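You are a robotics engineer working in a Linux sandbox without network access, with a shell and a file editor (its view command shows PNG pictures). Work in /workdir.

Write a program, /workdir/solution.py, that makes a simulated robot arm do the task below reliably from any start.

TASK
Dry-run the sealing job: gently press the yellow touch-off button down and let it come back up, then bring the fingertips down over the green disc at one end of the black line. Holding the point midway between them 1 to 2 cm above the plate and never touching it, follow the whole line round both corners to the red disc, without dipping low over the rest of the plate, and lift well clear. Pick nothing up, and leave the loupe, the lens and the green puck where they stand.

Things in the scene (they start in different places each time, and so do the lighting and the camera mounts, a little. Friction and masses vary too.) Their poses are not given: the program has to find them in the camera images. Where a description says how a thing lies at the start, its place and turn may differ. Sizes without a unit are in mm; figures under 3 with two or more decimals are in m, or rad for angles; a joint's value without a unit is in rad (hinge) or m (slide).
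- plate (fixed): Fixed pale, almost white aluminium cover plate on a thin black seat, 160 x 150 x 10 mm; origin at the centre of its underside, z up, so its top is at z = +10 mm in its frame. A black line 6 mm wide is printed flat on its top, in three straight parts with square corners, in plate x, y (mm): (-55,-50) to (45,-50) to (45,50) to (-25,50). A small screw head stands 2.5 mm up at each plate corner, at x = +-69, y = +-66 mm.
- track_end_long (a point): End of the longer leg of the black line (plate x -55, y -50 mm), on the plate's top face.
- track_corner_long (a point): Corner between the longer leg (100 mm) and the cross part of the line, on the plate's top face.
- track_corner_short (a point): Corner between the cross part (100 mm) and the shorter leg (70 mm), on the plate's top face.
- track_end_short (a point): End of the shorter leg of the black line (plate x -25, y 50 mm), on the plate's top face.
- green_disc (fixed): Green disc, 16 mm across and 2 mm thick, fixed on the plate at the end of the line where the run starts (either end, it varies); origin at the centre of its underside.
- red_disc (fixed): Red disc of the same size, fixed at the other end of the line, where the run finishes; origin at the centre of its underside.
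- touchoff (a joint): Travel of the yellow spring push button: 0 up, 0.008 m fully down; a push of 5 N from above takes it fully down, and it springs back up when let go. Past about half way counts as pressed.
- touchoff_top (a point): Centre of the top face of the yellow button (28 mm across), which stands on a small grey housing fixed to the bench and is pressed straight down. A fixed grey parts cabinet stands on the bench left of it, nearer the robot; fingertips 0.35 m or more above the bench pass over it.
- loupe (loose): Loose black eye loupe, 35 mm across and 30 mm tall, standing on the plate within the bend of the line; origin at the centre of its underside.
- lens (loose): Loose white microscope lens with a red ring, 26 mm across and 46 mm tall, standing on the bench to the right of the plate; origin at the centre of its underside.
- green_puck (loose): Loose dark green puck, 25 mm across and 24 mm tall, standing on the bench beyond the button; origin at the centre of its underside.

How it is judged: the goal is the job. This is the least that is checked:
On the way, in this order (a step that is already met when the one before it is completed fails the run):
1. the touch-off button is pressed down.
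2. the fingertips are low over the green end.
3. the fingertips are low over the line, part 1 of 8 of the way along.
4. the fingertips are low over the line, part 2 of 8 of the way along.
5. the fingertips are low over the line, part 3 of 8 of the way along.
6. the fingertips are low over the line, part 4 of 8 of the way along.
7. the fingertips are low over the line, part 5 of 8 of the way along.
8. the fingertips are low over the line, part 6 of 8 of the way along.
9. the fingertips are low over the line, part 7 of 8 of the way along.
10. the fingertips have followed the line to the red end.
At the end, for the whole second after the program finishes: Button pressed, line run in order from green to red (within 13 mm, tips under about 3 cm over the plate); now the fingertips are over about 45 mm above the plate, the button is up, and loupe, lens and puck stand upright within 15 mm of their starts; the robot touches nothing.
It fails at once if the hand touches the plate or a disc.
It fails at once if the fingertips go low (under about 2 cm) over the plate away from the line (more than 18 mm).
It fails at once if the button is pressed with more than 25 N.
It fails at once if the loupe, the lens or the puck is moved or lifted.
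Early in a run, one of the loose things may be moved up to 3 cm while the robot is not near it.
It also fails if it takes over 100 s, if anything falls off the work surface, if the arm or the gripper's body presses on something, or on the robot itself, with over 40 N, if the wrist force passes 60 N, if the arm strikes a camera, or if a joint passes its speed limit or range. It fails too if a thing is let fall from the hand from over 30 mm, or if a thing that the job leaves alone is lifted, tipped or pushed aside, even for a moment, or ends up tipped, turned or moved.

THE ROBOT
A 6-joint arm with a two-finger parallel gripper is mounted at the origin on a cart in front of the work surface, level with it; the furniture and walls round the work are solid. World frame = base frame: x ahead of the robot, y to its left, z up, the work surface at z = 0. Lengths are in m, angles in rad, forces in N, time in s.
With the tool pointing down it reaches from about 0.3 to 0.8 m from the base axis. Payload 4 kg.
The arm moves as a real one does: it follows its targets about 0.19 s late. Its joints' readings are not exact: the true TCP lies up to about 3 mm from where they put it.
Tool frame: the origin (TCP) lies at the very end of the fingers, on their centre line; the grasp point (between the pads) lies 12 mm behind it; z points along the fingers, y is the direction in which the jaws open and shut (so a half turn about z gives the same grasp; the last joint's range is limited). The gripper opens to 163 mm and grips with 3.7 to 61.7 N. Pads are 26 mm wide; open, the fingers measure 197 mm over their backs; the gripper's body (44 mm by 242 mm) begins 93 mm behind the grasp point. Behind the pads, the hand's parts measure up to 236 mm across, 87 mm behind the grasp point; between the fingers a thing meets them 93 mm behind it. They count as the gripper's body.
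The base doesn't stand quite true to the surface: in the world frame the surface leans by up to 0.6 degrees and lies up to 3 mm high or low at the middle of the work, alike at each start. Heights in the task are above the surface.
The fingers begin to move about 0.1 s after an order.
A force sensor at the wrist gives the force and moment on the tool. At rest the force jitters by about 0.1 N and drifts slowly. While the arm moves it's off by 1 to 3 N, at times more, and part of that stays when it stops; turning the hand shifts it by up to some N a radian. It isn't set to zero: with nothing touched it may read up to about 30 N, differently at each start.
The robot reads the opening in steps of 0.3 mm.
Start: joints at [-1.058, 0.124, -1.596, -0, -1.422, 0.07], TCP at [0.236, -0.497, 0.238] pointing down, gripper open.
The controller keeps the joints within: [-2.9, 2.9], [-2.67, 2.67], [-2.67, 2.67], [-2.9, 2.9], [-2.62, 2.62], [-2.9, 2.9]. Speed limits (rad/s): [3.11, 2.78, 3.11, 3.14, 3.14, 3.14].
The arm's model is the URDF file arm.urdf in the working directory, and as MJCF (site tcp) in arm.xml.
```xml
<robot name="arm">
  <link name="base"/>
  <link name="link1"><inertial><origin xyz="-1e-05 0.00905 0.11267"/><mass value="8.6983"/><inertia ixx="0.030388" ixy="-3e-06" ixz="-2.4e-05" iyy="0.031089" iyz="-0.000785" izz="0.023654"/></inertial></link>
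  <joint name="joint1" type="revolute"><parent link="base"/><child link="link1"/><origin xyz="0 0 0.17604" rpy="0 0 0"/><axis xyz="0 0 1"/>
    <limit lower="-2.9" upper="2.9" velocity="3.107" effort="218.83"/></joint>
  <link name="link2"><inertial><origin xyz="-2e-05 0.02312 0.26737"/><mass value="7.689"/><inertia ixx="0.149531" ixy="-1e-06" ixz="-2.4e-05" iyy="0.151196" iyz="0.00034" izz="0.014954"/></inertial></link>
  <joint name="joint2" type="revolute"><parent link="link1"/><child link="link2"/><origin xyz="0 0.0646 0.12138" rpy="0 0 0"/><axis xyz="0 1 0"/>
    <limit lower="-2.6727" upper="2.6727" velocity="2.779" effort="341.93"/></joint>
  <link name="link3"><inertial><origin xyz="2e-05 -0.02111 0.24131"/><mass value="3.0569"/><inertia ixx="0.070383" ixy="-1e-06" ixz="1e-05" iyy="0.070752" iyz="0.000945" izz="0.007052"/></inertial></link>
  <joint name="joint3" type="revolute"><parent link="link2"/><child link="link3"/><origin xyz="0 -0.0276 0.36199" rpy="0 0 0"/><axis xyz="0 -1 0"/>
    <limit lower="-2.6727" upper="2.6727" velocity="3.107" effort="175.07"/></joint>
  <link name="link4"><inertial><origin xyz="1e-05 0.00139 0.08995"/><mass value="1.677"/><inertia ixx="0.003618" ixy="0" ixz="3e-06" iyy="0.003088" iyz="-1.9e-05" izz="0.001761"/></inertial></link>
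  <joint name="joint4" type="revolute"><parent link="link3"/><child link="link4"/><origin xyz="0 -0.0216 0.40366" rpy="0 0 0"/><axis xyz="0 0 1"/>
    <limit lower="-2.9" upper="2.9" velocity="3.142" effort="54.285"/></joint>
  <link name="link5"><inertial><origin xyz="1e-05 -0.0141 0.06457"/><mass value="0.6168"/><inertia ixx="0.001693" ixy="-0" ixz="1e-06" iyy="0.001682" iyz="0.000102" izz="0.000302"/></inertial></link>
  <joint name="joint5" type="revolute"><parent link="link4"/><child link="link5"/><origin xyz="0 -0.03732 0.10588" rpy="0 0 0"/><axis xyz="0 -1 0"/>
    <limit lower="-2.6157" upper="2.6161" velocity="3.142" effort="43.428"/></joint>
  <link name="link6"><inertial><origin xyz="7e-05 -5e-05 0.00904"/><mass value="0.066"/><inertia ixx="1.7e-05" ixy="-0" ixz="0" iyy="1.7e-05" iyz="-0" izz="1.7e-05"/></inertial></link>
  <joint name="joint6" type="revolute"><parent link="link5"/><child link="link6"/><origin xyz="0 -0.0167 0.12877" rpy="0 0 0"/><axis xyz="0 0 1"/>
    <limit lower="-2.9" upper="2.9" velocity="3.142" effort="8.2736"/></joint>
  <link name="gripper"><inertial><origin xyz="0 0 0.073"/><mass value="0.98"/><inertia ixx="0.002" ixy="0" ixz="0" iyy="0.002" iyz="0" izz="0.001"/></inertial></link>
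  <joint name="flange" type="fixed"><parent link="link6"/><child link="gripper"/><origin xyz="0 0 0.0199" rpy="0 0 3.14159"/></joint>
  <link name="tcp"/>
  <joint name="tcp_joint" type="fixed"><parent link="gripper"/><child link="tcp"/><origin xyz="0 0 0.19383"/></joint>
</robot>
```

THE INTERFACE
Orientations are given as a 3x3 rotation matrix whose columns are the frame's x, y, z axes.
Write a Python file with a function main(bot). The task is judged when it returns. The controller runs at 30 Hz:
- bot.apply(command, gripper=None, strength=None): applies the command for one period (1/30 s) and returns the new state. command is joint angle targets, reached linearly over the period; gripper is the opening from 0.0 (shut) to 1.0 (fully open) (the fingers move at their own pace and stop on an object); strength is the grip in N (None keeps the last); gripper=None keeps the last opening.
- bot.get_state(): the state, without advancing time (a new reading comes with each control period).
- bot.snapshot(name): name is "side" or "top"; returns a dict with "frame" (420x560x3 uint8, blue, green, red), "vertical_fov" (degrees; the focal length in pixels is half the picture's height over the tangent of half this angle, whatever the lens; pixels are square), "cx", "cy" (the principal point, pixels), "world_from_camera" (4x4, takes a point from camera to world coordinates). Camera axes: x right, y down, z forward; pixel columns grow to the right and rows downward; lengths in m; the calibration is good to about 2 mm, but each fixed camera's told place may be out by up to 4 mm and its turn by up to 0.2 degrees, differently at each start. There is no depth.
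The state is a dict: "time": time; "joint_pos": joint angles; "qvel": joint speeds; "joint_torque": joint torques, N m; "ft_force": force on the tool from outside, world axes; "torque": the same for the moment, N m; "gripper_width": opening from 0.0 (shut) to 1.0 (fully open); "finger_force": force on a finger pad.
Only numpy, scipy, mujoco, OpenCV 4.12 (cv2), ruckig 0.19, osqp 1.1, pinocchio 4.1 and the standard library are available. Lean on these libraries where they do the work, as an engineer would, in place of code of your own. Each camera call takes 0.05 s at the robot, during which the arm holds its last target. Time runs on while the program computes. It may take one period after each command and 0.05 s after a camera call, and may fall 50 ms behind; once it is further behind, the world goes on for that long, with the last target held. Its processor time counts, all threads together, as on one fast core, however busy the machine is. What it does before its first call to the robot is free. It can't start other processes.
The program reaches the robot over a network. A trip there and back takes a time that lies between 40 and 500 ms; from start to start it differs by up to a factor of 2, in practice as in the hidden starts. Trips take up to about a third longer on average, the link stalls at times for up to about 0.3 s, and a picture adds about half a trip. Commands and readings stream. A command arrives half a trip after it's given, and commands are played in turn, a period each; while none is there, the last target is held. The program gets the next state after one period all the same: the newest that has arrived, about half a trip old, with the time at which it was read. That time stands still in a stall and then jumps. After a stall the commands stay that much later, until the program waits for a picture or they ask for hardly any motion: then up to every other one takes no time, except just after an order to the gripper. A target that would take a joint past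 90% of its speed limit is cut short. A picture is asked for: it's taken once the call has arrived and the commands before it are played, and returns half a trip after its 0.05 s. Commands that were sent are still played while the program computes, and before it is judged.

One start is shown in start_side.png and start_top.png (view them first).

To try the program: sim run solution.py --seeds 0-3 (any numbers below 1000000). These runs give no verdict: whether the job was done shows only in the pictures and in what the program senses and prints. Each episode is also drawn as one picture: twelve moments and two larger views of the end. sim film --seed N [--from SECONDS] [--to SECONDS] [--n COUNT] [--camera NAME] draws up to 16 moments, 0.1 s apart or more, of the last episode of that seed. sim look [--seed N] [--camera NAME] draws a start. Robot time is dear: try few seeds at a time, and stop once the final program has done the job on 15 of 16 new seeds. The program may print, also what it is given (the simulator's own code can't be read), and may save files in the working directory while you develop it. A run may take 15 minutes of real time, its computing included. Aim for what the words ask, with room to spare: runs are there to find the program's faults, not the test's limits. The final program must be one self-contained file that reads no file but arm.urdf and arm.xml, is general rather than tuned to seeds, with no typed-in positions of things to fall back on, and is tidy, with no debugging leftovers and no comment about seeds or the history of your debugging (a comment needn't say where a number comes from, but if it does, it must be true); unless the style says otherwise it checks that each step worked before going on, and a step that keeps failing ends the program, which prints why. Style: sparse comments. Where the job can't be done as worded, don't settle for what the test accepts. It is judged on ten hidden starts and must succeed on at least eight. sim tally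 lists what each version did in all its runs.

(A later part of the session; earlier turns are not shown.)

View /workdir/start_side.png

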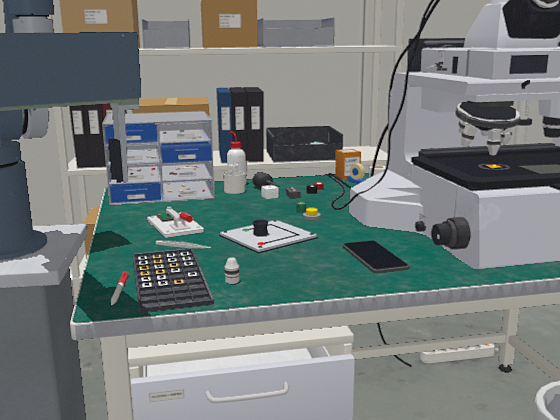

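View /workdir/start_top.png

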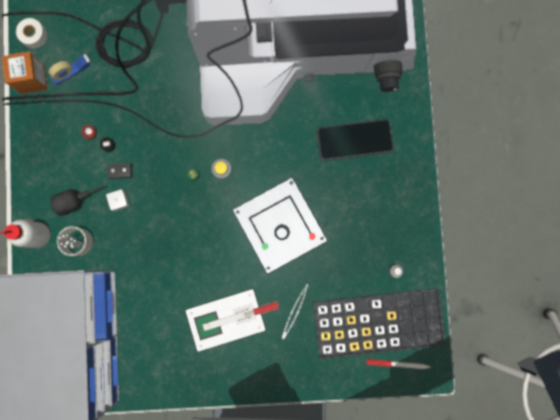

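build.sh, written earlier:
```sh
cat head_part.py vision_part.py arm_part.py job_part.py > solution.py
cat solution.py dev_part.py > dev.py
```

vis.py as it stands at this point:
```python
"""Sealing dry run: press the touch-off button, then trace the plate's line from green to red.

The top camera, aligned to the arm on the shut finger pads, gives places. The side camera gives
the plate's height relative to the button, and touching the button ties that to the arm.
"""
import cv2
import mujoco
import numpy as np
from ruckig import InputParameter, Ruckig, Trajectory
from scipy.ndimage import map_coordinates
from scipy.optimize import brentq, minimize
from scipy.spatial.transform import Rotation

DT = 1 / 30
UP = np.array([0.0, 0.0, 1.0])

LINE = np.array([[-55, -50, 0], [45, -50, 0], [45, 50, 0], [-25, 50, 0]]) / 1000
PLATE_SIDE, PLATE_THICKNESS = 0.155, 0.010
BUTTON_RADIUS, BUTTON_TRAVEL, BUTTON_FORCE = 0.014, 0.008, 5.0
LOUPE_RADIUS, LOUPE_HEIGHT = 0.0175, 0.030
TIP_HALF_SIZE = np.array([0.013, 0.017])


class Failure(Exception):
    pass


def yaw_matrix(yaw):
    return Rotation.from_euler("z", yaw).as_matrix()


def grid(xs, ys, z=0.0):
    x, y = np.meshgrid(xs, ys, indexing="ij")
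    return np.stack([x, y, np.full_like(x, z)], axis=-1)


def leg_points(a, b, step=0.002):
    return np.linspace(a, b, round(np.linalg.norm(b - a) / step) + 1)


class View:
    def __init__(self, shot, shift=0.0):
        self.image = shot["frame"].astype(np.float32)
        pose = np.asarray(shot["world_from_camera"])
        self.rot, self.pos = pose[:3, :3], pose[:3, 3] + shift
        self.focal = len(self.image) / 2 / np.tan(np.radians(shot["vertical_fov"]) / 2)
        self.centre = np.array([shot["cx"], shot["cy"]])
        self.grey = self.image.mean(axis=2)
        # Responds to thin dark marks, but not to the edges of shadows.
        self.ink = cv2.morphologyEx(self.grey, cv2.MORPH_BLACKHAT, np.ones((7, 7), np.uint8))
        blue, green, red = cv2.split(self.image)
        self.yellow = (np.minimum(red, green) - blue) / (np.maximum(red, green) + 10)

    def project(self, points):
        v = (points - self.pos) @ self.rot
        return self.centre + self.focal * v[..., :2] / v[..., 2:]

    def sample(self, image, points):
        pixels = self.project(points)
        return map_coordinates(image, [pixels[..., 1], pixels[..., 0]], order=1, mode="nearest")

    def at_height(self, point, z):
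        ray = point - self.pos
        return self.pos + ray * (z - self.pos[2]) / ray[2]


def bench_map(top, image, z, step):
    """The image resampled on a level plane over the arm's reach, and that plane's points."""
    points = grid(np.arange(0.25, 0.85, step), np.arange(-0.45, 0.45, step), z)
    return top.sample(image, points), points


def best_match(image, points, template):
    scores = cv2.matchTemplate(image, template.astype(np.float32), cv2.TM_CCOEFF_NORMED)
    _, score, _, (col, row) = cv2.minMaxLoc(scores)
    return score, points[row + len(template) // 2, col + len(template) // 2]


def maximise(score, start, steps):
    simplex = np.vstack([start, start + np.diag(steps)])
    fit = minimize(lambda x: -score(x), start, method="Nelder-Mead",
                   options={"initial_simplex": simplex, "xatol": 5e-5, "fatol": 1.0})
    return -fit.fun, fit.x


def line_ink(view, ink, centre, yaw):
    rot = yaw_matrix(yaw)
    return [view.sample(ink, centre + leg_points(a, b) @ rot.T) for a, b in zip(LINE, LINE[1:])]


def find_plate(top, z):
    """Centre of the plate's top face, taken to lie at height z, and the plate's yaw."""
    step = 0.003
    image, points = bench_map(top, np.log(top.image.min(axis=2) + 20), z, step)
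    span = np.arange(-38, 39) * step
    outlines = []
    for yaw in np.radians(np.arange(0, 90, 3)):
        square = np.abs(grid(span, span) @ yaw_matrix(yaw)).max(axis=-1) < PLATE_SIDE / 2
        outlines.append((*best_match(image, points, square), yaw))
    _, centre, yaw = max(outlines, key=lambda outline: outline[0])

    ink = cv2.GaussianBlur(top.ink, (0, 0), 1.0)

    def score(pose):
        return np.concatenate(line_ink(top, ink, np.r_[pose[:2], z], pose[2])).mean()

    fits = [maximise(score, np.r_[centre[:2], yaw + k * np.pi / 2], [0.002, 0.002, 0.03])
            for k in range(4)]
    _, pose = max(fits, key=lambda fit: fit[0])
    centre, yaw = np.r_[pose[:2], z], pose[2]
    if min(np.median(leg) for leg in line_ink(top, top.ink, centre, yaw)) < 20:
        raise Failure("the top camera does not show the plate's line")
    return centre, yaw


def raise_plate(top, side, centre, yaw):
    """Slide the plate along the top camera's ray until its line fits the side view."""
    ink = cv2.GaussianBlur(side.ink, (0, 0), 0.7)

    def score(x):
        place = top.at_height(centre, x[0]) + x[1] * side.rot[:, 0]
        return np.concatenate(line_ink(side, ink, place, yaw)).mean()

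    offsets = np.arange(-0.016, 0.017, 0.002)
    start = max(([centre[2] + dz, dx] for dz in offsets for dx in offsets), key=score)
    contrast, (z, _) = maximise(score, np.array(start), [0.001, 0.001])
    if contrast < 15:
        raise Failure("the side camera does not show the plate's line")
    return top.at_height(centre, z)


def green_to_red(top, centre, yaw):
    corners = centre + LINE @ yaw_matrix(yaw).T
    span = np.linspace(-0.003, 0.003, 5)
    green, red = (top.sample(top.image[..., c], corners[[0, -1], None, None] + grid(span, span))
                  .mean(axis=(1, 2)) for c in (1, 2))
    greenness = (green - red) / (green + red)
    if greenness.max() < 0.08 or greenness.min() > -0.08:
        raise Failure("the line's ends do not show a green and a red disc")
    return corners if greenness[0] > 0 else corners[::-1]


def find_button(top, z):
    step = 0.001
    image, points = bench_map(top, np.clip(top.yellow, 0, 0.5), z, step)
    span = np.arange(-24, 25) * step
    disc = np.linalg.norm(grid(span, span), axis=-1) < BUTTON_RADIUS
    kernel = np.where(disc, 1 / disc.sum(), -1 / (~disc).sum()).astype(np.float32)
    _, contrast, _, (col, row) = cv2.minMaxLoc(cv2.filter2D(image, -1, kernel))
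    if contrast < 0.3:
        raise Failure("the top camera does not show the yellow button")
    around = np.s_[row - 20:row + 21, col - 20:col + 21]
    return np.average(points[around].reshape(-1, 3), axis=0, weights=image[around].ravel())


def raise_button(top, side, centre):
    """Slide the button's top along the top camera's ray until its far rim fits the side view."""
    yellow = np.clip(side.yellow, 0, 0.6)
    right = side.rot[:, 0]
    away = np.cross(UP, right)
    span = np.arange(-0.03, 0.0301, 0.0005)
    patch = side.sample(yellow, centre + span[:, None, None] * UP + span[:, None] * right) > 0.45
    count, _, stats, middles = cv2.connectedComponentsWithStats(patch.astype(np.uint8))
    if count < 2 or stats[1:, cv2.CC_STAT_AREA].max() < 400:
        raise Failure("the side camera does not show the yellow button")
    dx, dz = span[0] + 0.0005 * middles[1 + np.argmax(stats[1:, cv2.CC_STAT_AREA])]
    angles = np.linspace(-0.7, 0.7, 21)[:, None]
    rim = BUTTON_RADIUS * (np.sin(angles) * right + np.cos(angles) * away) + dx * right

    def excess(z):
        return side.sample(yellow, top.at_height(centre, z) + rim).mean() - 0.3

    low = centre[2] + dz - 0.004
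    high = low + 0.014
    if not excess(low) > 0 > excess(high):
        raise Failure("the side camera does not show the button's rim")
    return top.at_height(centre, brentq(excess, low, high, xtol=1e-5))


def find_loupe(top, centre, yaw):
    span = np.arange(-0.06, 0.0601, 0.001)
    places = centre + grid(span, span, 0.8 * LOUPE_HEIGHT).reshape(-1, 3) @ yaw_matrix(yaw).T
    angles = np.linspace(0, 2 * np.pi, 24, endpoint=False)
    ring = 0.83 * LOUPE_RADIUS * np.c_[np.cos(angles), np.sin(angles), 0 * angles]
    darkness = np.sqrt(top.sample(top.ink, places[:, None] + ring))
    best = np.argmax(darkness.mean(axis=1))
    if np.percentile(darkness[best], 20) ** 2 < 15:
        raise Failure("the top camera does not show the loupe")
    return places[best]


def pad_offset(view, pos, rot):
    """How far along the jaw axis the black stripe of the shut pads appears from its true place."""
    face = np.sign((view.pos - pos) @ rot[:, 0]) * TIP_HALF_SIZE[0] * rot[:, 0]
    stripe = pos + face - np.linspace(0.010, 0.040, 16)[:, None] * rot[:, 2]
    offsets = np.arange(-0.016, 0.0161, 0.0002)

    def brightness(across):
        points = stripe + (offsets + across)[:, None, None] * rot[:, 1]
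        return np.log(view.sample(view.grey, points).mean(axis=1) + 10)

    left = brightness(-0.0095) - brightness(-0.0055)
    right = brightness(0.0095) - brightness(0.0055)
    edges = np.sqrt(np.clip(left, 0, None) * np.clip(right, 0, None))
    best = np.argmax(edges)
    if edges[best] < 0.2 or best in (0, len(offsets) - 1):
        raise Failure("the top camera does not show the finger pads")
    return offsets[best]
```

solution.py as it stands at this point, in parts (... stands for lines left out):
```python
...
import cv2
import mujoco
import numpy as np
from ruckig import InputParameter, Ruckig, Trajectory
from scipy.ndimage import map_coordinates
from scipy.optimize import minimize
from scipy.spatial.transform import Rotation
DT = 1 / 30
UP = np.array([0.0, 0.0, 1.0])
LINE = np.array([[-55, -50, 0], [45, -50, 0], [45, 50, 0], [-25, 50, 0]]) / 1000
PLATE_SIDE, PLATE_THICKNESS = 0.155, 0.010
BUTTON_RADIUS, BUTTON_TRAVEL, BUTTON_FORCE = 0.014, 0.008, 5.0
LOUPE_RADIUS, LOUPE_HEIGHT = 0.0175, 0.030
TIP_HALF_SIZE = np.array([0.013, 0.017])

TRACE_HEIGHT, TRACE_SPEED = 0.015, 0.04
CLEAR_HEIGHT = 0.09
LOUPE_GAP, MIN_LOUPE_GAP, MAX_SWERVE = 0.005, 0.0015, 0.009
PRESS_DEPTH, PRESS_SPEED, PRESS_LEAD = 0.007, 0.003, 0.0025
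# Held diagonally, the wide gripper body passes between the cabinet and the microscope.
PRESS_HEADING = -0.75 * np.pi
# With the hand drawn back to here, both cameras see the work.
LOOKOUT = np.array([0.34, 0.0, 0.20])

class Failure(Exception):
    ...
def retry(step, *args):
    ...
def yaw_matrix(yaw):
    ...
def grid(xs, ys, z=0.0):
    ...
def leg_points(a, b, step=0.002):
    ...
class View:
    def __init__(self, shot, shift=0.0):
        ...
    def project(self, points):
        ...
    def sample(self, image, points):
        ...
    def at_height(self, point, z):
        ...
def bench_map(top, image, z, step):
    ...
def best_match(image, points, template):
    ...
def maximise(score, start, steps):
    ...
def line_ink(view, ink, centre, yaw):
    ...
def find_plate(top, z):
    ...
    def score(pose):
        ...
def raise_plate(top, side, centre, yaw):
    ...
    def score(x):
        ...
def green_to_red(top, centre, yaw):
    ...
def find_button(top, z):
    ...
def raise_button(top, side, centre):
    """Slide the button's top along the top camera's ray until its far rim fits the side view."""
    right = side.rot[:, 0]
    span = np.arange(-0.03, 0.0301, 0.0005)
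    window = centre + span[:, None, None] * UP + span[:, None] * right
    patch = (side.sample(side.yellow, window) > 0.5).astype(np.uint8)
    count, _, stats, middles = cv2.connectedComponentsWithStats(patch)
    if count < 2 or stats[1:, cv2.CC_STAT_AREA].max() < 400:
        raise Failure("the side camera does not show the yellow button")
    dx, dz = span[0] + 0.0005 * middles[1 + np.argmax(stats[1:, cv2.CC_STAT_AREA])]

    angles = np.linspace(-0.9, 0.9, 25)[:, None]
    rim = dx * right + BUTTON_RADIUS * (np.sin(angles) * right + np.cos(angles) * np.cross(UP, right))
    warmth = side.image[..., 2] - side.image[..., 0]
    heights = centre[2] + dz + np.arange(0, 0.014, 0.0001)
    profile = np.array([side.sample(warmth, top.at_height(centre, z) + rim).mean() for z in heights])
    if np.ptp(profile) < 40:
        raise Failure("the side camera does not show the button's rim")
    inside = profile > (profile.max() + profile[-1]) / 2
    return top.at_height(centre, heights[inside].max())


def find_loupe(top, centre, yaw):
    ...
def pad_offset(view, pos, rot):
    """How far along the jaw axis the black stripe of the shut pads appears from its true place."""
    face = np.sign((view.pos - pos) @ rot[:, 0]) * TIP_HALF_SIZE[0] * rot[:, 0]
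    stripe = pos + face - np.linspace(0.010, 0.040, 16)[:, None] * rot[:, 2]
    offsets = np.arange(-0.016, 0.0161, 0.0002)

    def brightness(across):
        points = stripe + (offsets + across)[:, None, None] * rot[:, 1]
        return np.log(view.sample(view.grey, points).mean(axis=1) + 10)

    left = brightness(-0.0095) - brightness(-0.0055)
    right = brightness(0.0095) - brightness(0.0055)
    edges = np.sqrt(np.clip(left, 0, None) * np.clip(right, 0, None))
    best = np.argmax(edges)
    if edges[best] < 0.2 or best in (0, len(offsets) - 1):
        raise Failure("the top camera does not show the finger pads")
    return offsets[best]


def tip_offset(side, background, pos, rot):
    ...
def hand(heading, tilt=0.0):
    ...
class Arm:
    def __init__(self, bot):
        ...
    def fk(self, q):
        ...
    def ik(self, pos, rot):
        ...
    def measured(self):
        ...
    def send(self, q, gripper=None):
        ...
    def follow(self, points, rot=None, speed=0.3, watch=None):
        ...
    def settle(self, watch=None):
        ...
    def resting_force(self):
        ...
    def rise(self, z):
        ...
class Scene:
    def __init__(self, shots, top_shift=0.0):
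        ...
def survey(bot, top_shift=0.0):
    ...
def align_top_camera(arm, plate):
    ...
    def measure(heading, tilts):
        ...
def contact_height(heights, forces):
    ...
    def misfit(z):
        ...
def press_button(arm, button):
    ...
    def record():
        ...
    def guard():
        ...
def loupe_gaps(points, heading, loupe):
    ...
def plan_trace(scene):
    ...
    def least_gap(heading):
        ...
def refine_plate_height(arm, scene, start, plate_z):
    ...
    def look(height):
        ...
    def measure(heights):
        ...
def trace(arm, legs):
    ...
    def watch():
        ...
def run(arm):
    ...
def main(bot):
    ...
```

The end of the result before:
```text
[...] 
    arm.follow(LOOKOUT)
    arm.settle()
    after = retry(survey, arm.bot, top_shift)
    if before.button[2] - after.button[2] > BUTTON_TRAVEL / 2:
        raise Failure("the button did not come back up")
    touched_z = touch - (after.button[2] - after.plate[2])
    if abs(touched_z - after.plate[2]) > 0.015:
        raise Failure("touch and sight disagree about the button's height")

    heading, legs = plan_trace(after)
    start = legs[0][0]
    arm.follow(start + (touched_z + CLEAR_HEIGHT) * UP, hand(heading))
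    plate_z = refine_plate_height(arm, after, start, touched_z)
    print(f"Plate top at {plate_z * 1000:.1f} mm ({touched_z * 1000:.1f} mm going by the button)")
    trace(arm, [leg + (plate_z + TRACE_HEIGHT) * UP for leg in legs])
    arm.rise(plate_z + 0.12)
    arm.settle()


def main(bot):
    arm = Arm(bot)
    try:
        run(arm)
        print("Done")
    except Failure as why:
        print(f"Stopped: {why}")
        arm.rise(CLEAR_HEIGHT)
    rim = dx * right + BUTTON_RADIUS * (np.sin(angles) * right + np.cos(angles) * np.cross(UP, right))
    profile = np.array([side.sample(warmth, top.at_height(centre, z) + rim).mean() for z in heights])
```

```bash
cd /workdir; cat > t5.py <<'E'
from solution import *
import pickle,glob,types
a=Arm(types.SimpleNamespace(get_state=lambda:dict(joint_pos=np.zeros(6)))); cols=[]
for f in sorted(glob.glob('runs/*.pkl')):
    r=pickle.load(open(f,'rb')); c=[]
    for n,s,q in r['snaps'][2:4]:
        v=View(s,r['shift']); pos,rot=a.fk(q); X,Y=np.round(v.project(pos-.02*rot[:,2])).astype(int);k=10
        im=cv2.resize(s['frame'][Y-20:Y+20,X-20:X+20],None,fx=k,fy=k,interpolation=cv2.INTER_CUBIC)
        face=np.sign((v.pos-pos)@rot[:,0])*.013*rot[:,0]
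        b=pos+face+np.array([[.0075,0],[.0075,-.045],[-.0075,-.045],[-.0075,0]])@rot[:,1:].T
        cv2.polylines(im,[np.round((v.project(b)-[X-20,Y-20]+.5)*k).astype(np.int32)],True,(255,0,255)); c.append(im)
    cols.append(np.vstack(c))
cv2.imwrite('z.png',np.hstack(cols))
E
python3 t5.py
```

View /workdir/z.png

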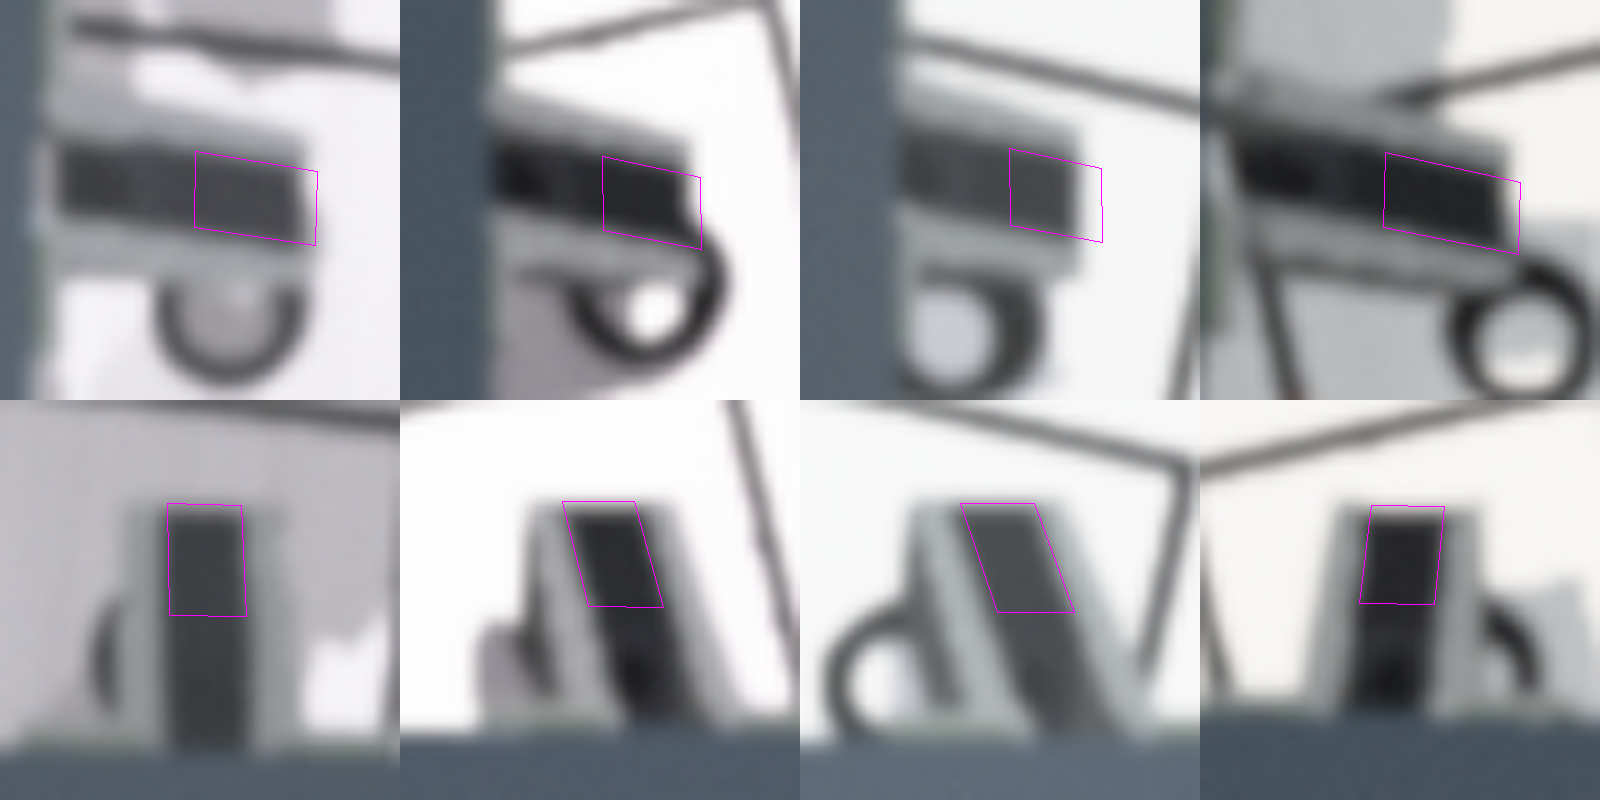

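```bash
cd /workdir; python3 - <<'E'
s=open('vision_part.py').read()
s=s.replace("0.0095","0.0105").replace("edges[best] < 0.2","edges[best] < 0.12")
s=s.replace('''    rim = dx * right + BUTTON_RADIUS * (np.sin(angles) * right + np.cos(angles) * np.cross(UP, right))
''','''    away = np.cross(UP, right)
    rim = dx * right + BUTTON_RADIUS * (np.sin(angles) * right + np.cos(angles) * away)
''').replace('''    profile = np.array([side.sample(warmth, top.at_height(centre, z) + rim).mean() for z in heights])
''','''    rims = np.array([top.at_height(centre, z) + rim for z in heights])
    profile = side.sample(warmth, rims).mean(axis=1)
''')
open('vision_part.py','w').write(s)
s=open('head_part.py').read().replace("0.005, 0.0015, 0.009","0.005, 0.0025, 0.009"); open('head_part.py','w').write(s)
E
sh build.sh; python3 - <<'E'
import pickle,glob,numpy as np,types
s=open('solution.py').read().replace("    if edges[best] <","    print(' pad',round(edges[best],2),round(offsets[best]*1e3,1),end='')\n    if edges[best] <")
g={}; exec(s,g); S=types.SimpleNamespace(**g);a=S.Arm(types.SimpleNamespace(get_state=lambda:dict(joint_pos=np.zeros(6))))
for f in sorted(glob.glob('runs/*.pkl')):
    r=pickle.load(open(f,'rb')); sn=r['snaps']; S.Scene(r['scene']['shots'])
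    for i in(2,3): S.pad_offset(S.View(sn[i][1],r['shift']),*a.fk(sn[i][2]))
    print()
E
sim run solution.py --seeds 1000-1003
```

```text
 pad 0.53 0.4 pad 0.6 -0.6
 pad 0.76 -0.8 pad 0.8 1.0
 pad 0.41 -0.4 pad 0.57 -1.4
 pad 0.78 -0.6 pad 0.83 -0.0
seed 1000: ran (51.85 s, 0.61 s of it while the program computed)
  peaks (forces smoothed over 0.04 s; joint_speed as a share of its limit): {'wrist_N': 5.07, 'joint_speed': 0.38}
  printed:
    Button pressed 7 mm with 4.7 N
    Passing the loupe by 15.5 mm, swerving 0.0 mm
    Plate top at 12.3 mm (14.5 mm going by the button)
    Line traced within 2.0 mm of the plan
    Done
seed 1001: ran (50.03 s, 0.56 s of it while the program computed)
  peaks (forces smoothed over 0.04 s; joint_speed as a share of its limit): {'wrist_N': 4.9, 'joint_speed': 0.48}
  printed:
    Button pressed 7 mm with 4.4 N
    Passing the loupe by 15.5 mm, swerving 0.0 mm
    Plate top at 13.5 mm (15.1 mm going by the button)
    Line traced within 1.9 mm of the plan
    Done
seed 1002: ran (50.57 s, 0.62 s of it while the program computed)
  peaks (forces smoothed over 0.04 s; joint_speed as a share of its limit): {'wrist_N': 4.77, 'joint_speed': 0.4}
  printed:
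    Button pressed 7 mm with 4.2 N
    Passing the loupe by 17.5 mm, swerving 0.0 mm
    Plate top at 12.4 mm (14.4 mm going by the button)
    Line traced within 2.0 mm of the plan
    Done
seed 1003: ran (51.47 s, 0.58 s of it while the program computed)
  peaks (forces smoothed over 0.04 s; joint_speed as a share of its limit): {'wrist_N': 5.24, 'joint_speed': 0.4}
  printed:
    Button pressed 7 mm with 4.7 N
    Passing the loupe by 17.5 mm, swerving 0.0 mm
    Plate top at 12.1 mm (14.3 mm going by the button)
    Line traced within 1.9 mm of the plan
    Done
seed 1000 drawn, picture: /workdir/pics/film_16_1000.png
seed 1001 drawn, picture: /workdir/pics/film_16_1001.png
seed 1002 drawn, picture: /workdir/pics/film_16_1002.png
seed 1003 drawn, picture: /workdir/pics/film_16_1003.png
4 run
```

View /workdir/pics/film_16_1001.png

```bash
cd /workdir; sim run solution.py --seeds 1004-1009 | grep -v drawn
```

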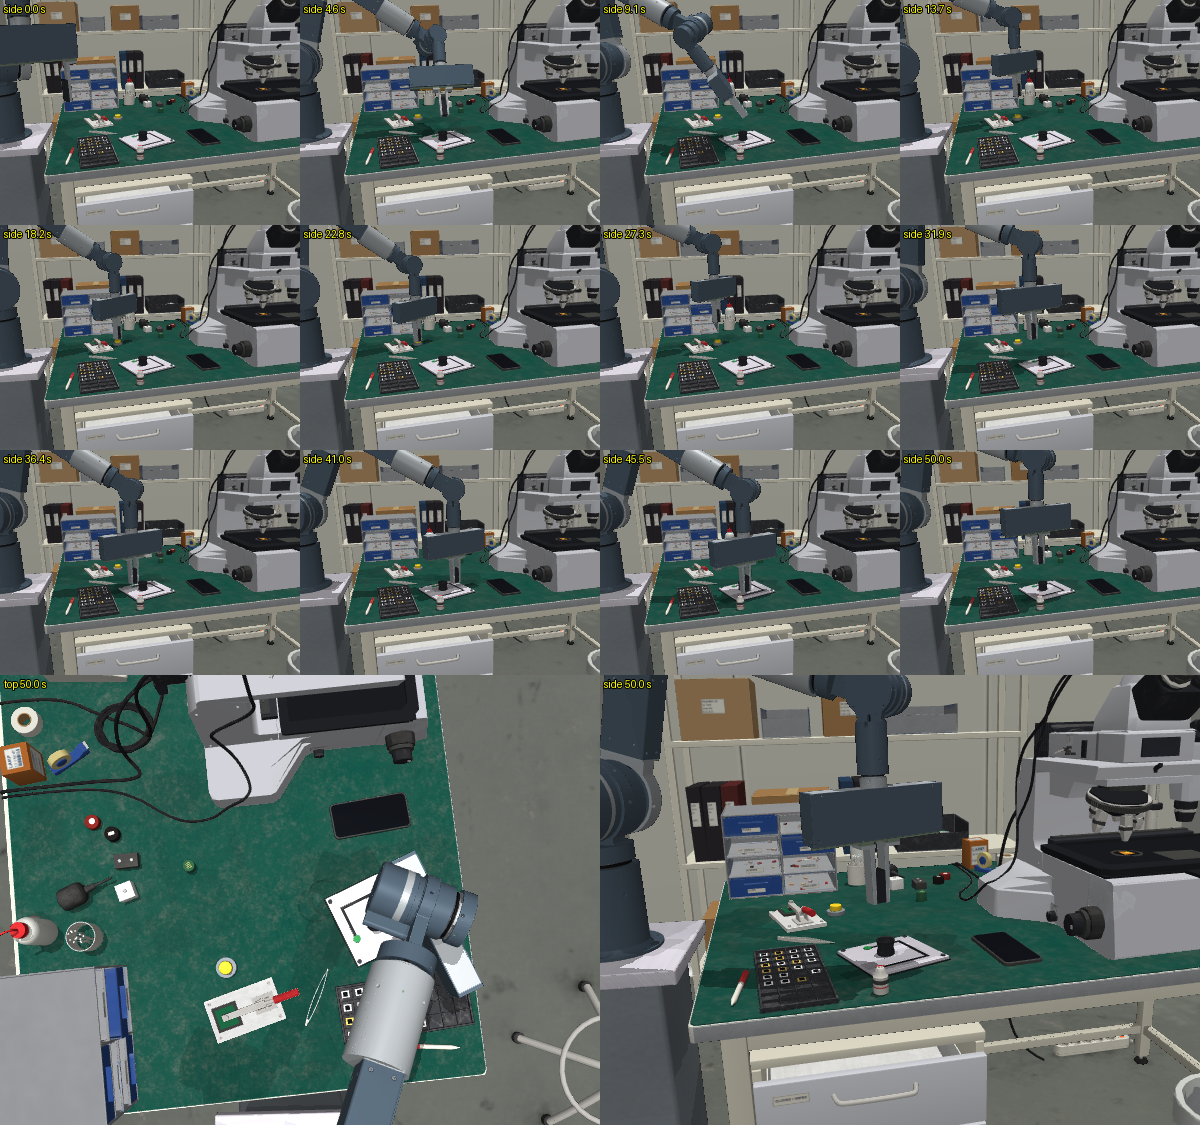

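```text
seed 1004: ran (51.03 s, 0.57 s of it while the program computed)
  peaks (forces smoothed over 0.04 s; joint_speed as a share of its limit): {'wrist_N': 4.69, 'joint_speed': 0.49}
  printed:
    Button pressed 7 mm with 4.4 N
    Passing the loupe by 16.5 mm, swerving 0.0 mm
    Plate top at 12.8 mm (16.4 mm going by the button)
    Line traced within 2.0 mm of the plan
    Done
seed 1005: ran (52.91 s, 0.56 s of it while the program computed)
  peaks (forces smoothed over 0.04 s; joint_speed as a share of its limit): {'wrist_N': 5.0, 'joint_speed': 0.47}
  printed:
    Button pressed 7 mm with 4.4 N
    Passing the loupe by 16.5 mm, swerving 0.0 mm
    Plate top at 12.7 mm (14.5 mm going by the button)
    Line traced within 2.0 mm of the plan
    Done
seed 1006: ran (53.38 s, 0.56 s of it while the program computed)
  peaks (forces smoothed over 0.04 s; joint_speed as a share of its limit): {'wrist_N': 5.51, 'joint_speed': 0.48}
  printed:
    Button pressed 7 mm with 4.6 N
    Passing the loupe by 15.5 mm, swerving 0.0 mm
    Plate top at 12.4 mm (15.0 mm going by the button)
    Line traced within 1.9 mm of the plan
    Done
seed 1007: ran (50.25 s, 0.53 s of it while the program computed)
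  peaks (forces smoothed over 0.04 s; joint_speed as a share of its limit): {'wrist_N': 4.97, 'joint_speed': 0.44}
  printed:
    Button pressed 7 mm with 4.4 N
    Passing the loupe by 14.5 mm, swerving 0.0 mm
    Plate top at 13.6 mm (14.8 mm going by the button)
    Line traced within 1.9 mm of the plan
    Done
seed 1008: ran (49.3 s, 0.5 s of it while the program computed)
  peaks (forces smoothed over 0.04 s; joint_speed as a share of its limit): {'wrist_N': 5.0, 'joint_speed': 0.41}
  printed:
    Button pressed 7 mm with 4.4 N
    Passing the loupe by 19.5 mm, swerving 0.0 mm
    Plate top at 12.7 mm (13.9 mm going by the button)
    Line traced within 2.0 mm of the plan
    Done
seed 1009: ran (52.15 s, 0.54 s of it while the program computed)
  peaks (forces smoothed over 0.04 s; joint_speed as a share of its limit): {'wrist_N': 5.13, 'joint_speed': 0.46}
  printed:
    Button pressed 7 mm with 4.3 N
    Passing the loupe by 16.5 mm, swerving 0.0 mm
    Plate top at 12.1 mm (14.5 mm going by the button)
    Line traced within 2.0 mm of the plan
    Done
6 run
```

```bash
cd /workdir; sim run solution.py --seeds 1010-1015 | grep -v drawn; sim tally solution.py; python3 - <<'E'
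import cv2,glob,numpy as np
o=[]
for s in range(1000,1016):
    im=cv2.imread(glob.glob(f'pics/film_*_{s}.png')[0])
    a=cv2.resize(im[90:165,95:205],(242,165),interpolation=cv2.INTER_CUBIC); b=cv2.resize(im[855:1005,790:1010],(242,165))
    o.append(np.hstack([a,b]))
cv2.imwrite('z.png',np.vstack([np.hstack(o[i:i+4]) for i in range(0,16,4)]))
E
sim film --seed 1012 --from 35 --to 50 --n 12 --camera side
```

View /workdir/z.png

```text
seed 1010: ran (51.89 s, 0.57 s of it while the program computed)
  peaks (forces smoothed over 0.04 s; joint_speed as a share of its limit): {'wrist_N': 4.83, 'joint_speed': 0.46}
  printed:
    Button pressed 7 mm with 4.0 N
    Passing the loupe by 14.5 mm, swerving 0.0 mm
    Plate top at 13.5 mm (14.1 mm going by the button)
    Line traced within 2.0 mm of the plan
    Done
seed 1011: ran (51.54 s, 0.57 s of it while the program computed)
  peaks (forces smoothed over 0.04 s; joint_speed as a share of its limit): {'wrist_N': 4.99, 'joint_speed': 0.41}
  printed:
    Button pressed 7 mm with 4.4 N
    Passing the loupe by 19.5 mm, swerving 0.0 mm
    Plate top at 11.9 mm (14.5 mm going by the button)
    Line traced within 1.9 mm of the plan
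    Done
seed 1012: ran (55.04 s, 0.55 s of it while the program computed)
  peaks (forces smoothed over 0.04 s; joint_speed as a share of its limit): {'wrist_N': 4.7, 'joint_speed': 0.47}
  printed:
    Button pressed 7 mm with 4.9 N
    Passing the loupe by 17.5 mm, swerving 0.0 mm
    Plate top at 13.3 mm (12.3 mm going by the button)
    Line traced within 2.2 mm of the plan
    Done
seed 1013: ran (50.92 s, 0.62 s of it while the program computed)
  peaks (forces smoothed over 0.04 s; joint_speed as a share of its limit): {'wrist_N': 4.88, 'joint_speed': 0.48}
  printed:
    Button pressed 7 mm with 4.3 N
    Passing the loupe by 11.5 mm, swerving 0.0 mm
    Plate top at 13.1 mm (16.1 mm going by the button)
    Line traced within 2.2 mm of the plan
    Done
seed 1014: ran (45.66 s, 0.51 s of it while the program computed)
  peaks (forces smoothed over 0.04 s; joint_speed as a share of its limit): {'wrist_N': 4.81, 'joint_speed': 0.45}
  printed:
    Button pressed 7 mm with 4.5 N
    Passing the loupe by 17.5 mm, swerving 0.0 mm
    Plate top at 12.1 mm (15.1 mm going by the button)
    Line traced within 2.1 mm of the plan
    Done
seed 1015: ran (51.23 s, 0.55 s of it while the program computed)
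  peaks (forces smoothed over 0.04 s; joint_speed as a share of its limit): {'wrist_N': 5.18, 'joint_speed': 0.39}
  printed:
    Button pressed 7 mm with 4.3 N
    Passing the loupe by 15.5 mm, swerving 0.0 mm
    Plate top at 11.5 mm (13.9 mm going by the button)
    Line traced within 2.3 mm of the plan
    Done
6 run
version 1, grab.py: 2 runs, on seeds 0-1; peak wrist force 0 N, highest fall 0 mm, largest shift of a thing to be left alone 0 mm
version 2, probe.py: 1 runs, on seeds 20; peak wrist force 1 N, highest fall 0 mm, largest shift of a thing to be left alone 0 mm
version 3, probe.py: 1 runs, on seeds 18; peak wrist force 5 N, highest fall 0 mm, largest shift of a thing to be left alone 0 mm
version 4, dev.py: 4 runs, on seeds 0-1,20,90; peak wrist force 5 N, highest fall 0 mm, largest shift of a thing to be left alone 0 mm
version 5, dev.py: 4 runs, on seeds 37,75,83,90; peak wrist force 6 N, highest fall 0 mm, largest shift of a thing to be left alone 0 mm
version 6, solution.py as it stands: 16 runs, on seeds 1000-1015; peak wrist force 6 N, highest fall 0 mm, largest shift of a thing to be left alone 0 mm
picture: /workdir/pics/part_0_1012.png
```

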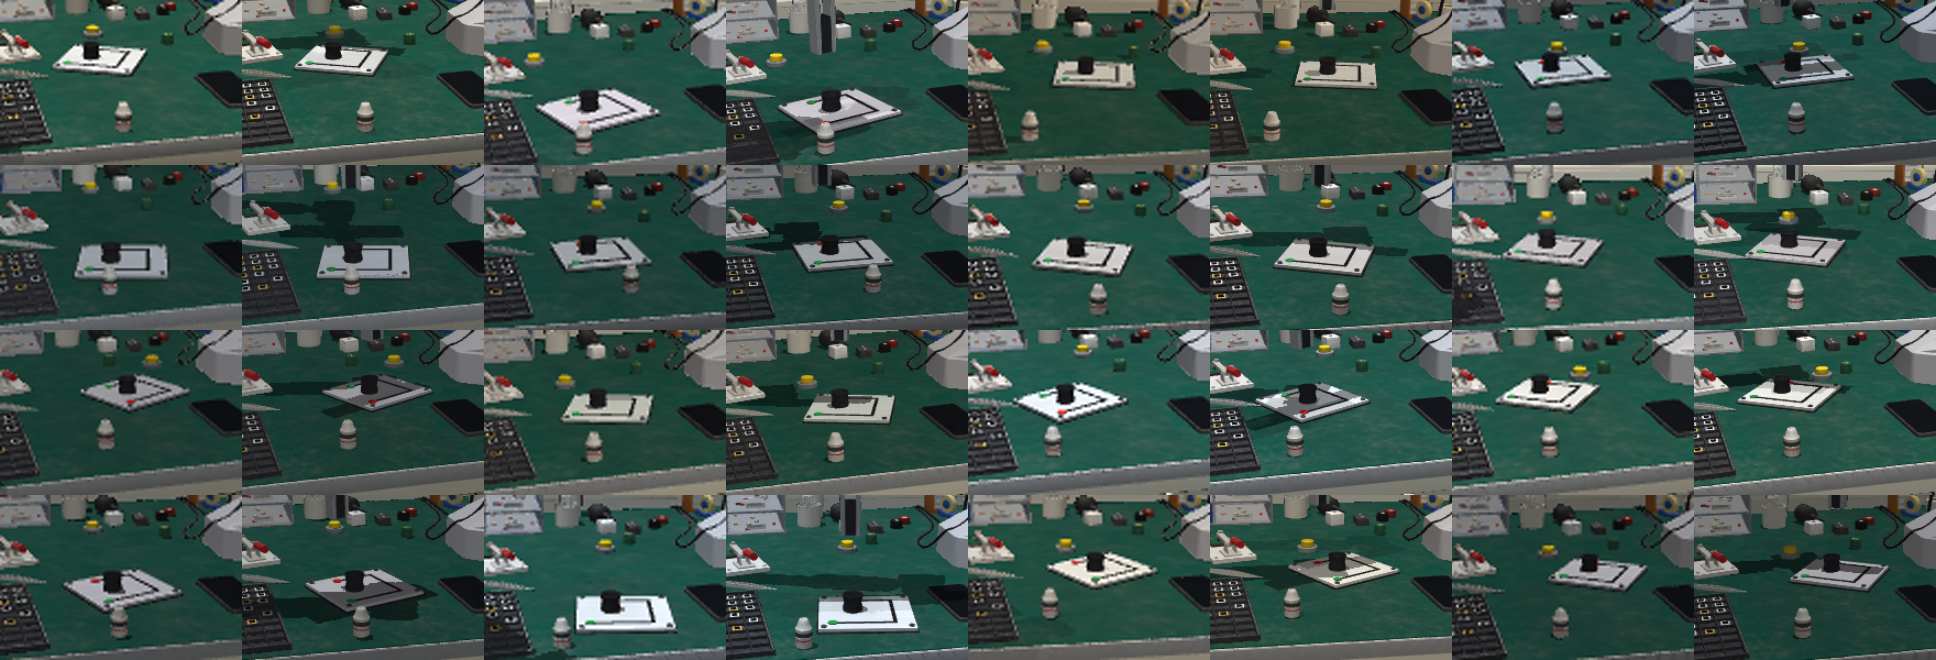

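View /workdir/pics/part_0_1012.png

```bash
cd /workdir; mkdir -p /tmp/scratch; mv *_part.py build.sh dev.py dry.py ev.py grab.py pl.py probe.py reg.py t*.py v.py vis.py *.pkl z*.png data looks runs /tmp/scratch; rm -rf __pycache__; ls; head -36 solution.py; sim tally solution.py | tail -1
```

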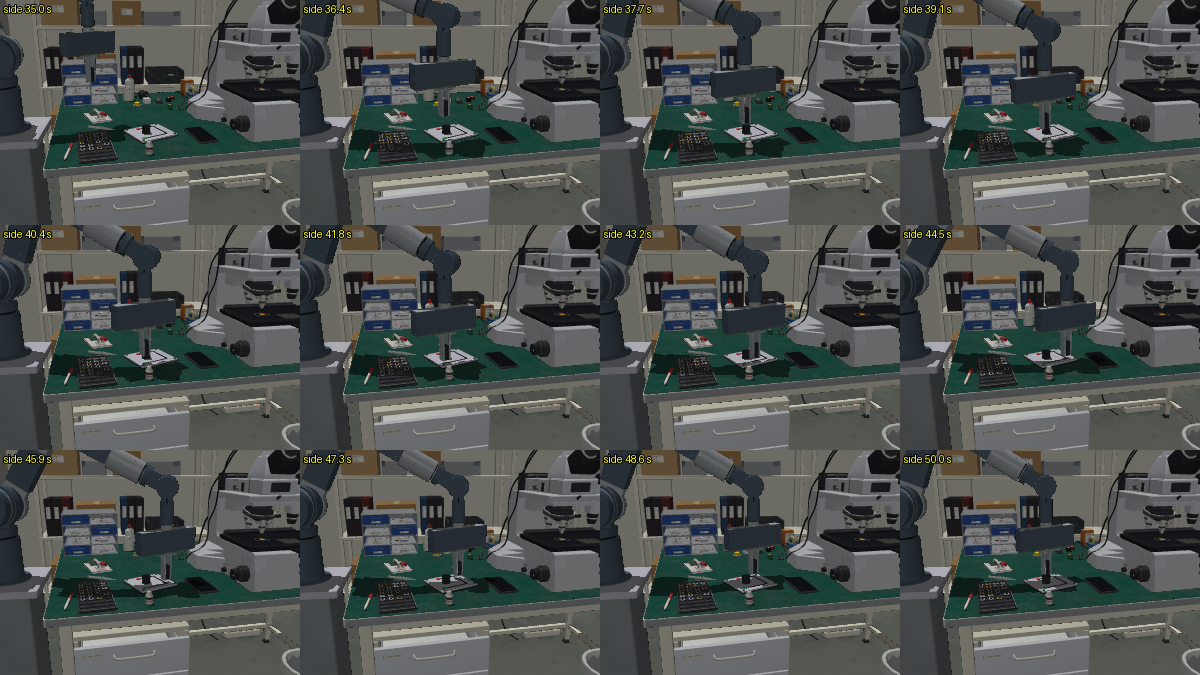

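```text
arm.urdf
arm.xml
pics
solution.py
start_side.png
start_top.png
"""Sealing dry run: press the touch-off button, then trace the plate's line from green to red.

The top camera, aligned to the arm on the shut finger pads, gives places. The side camera gives
heights; it is tied to the arm by touching the button, then by seeing the fingertips over the plate.
"""
import cv2
import mujoco
import numpy as np
from ruckig import InputParameter, Ruckig, Trajectory
from scipy.ndimage import map_coordinates
from scipy.optimize import minimize
from scipy.spatial.transform import Rotation

DT = 1 / 30
UP = np.array([0.0, 0.0, 1.0])

LINE = np.array([[-55, -50, 0], [45, -50, 0], [45, 50, 0], [-25, 50, 0]]) / 1000
PLATE_SIDE, PLATE_THICKNESS = 0.155, 0.010
BUTTON_RADIUS, BUTTON_TRAVEL, BUTTON_FORCE = 0.014, 0.008, 5.0
LOUPE_RADIUS, LOUPE_HEIGHT = 0.0175, 0.030
TIP_HALF_SIZE = np.array([0.013, 0.017])

TRACE_HEIGHT, TRACE_SPEED = 0.015, 0.04
CLEAR_HEIGHT = 0.09
LOUPE_GAP, MIN_LOUPE_GAP, MAX_SWERVE = 0.005, 0.0025, 0.009
PRESS_DEPTH, PRESS_SPEED, PRESS_LEAD = 0.007, 0.003, 0.0025
# Held diagonally, the wide gripper body passes between the cabinet and the microscope.
PRESS_HEADING = -0.75 * np.pi
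# With the hand drawn back to here, both cameras see the work.
LOOKOUT = np.array([0.34, 0.0, 0.20])


class Failure(Exception):
    pass


version 6, solution.py as it stands: 16 runs, on seeds 1000-1015; peak wrist force 6 N, highest fall 0 mm, largest shift of a thing to be left alone 0 mm
```

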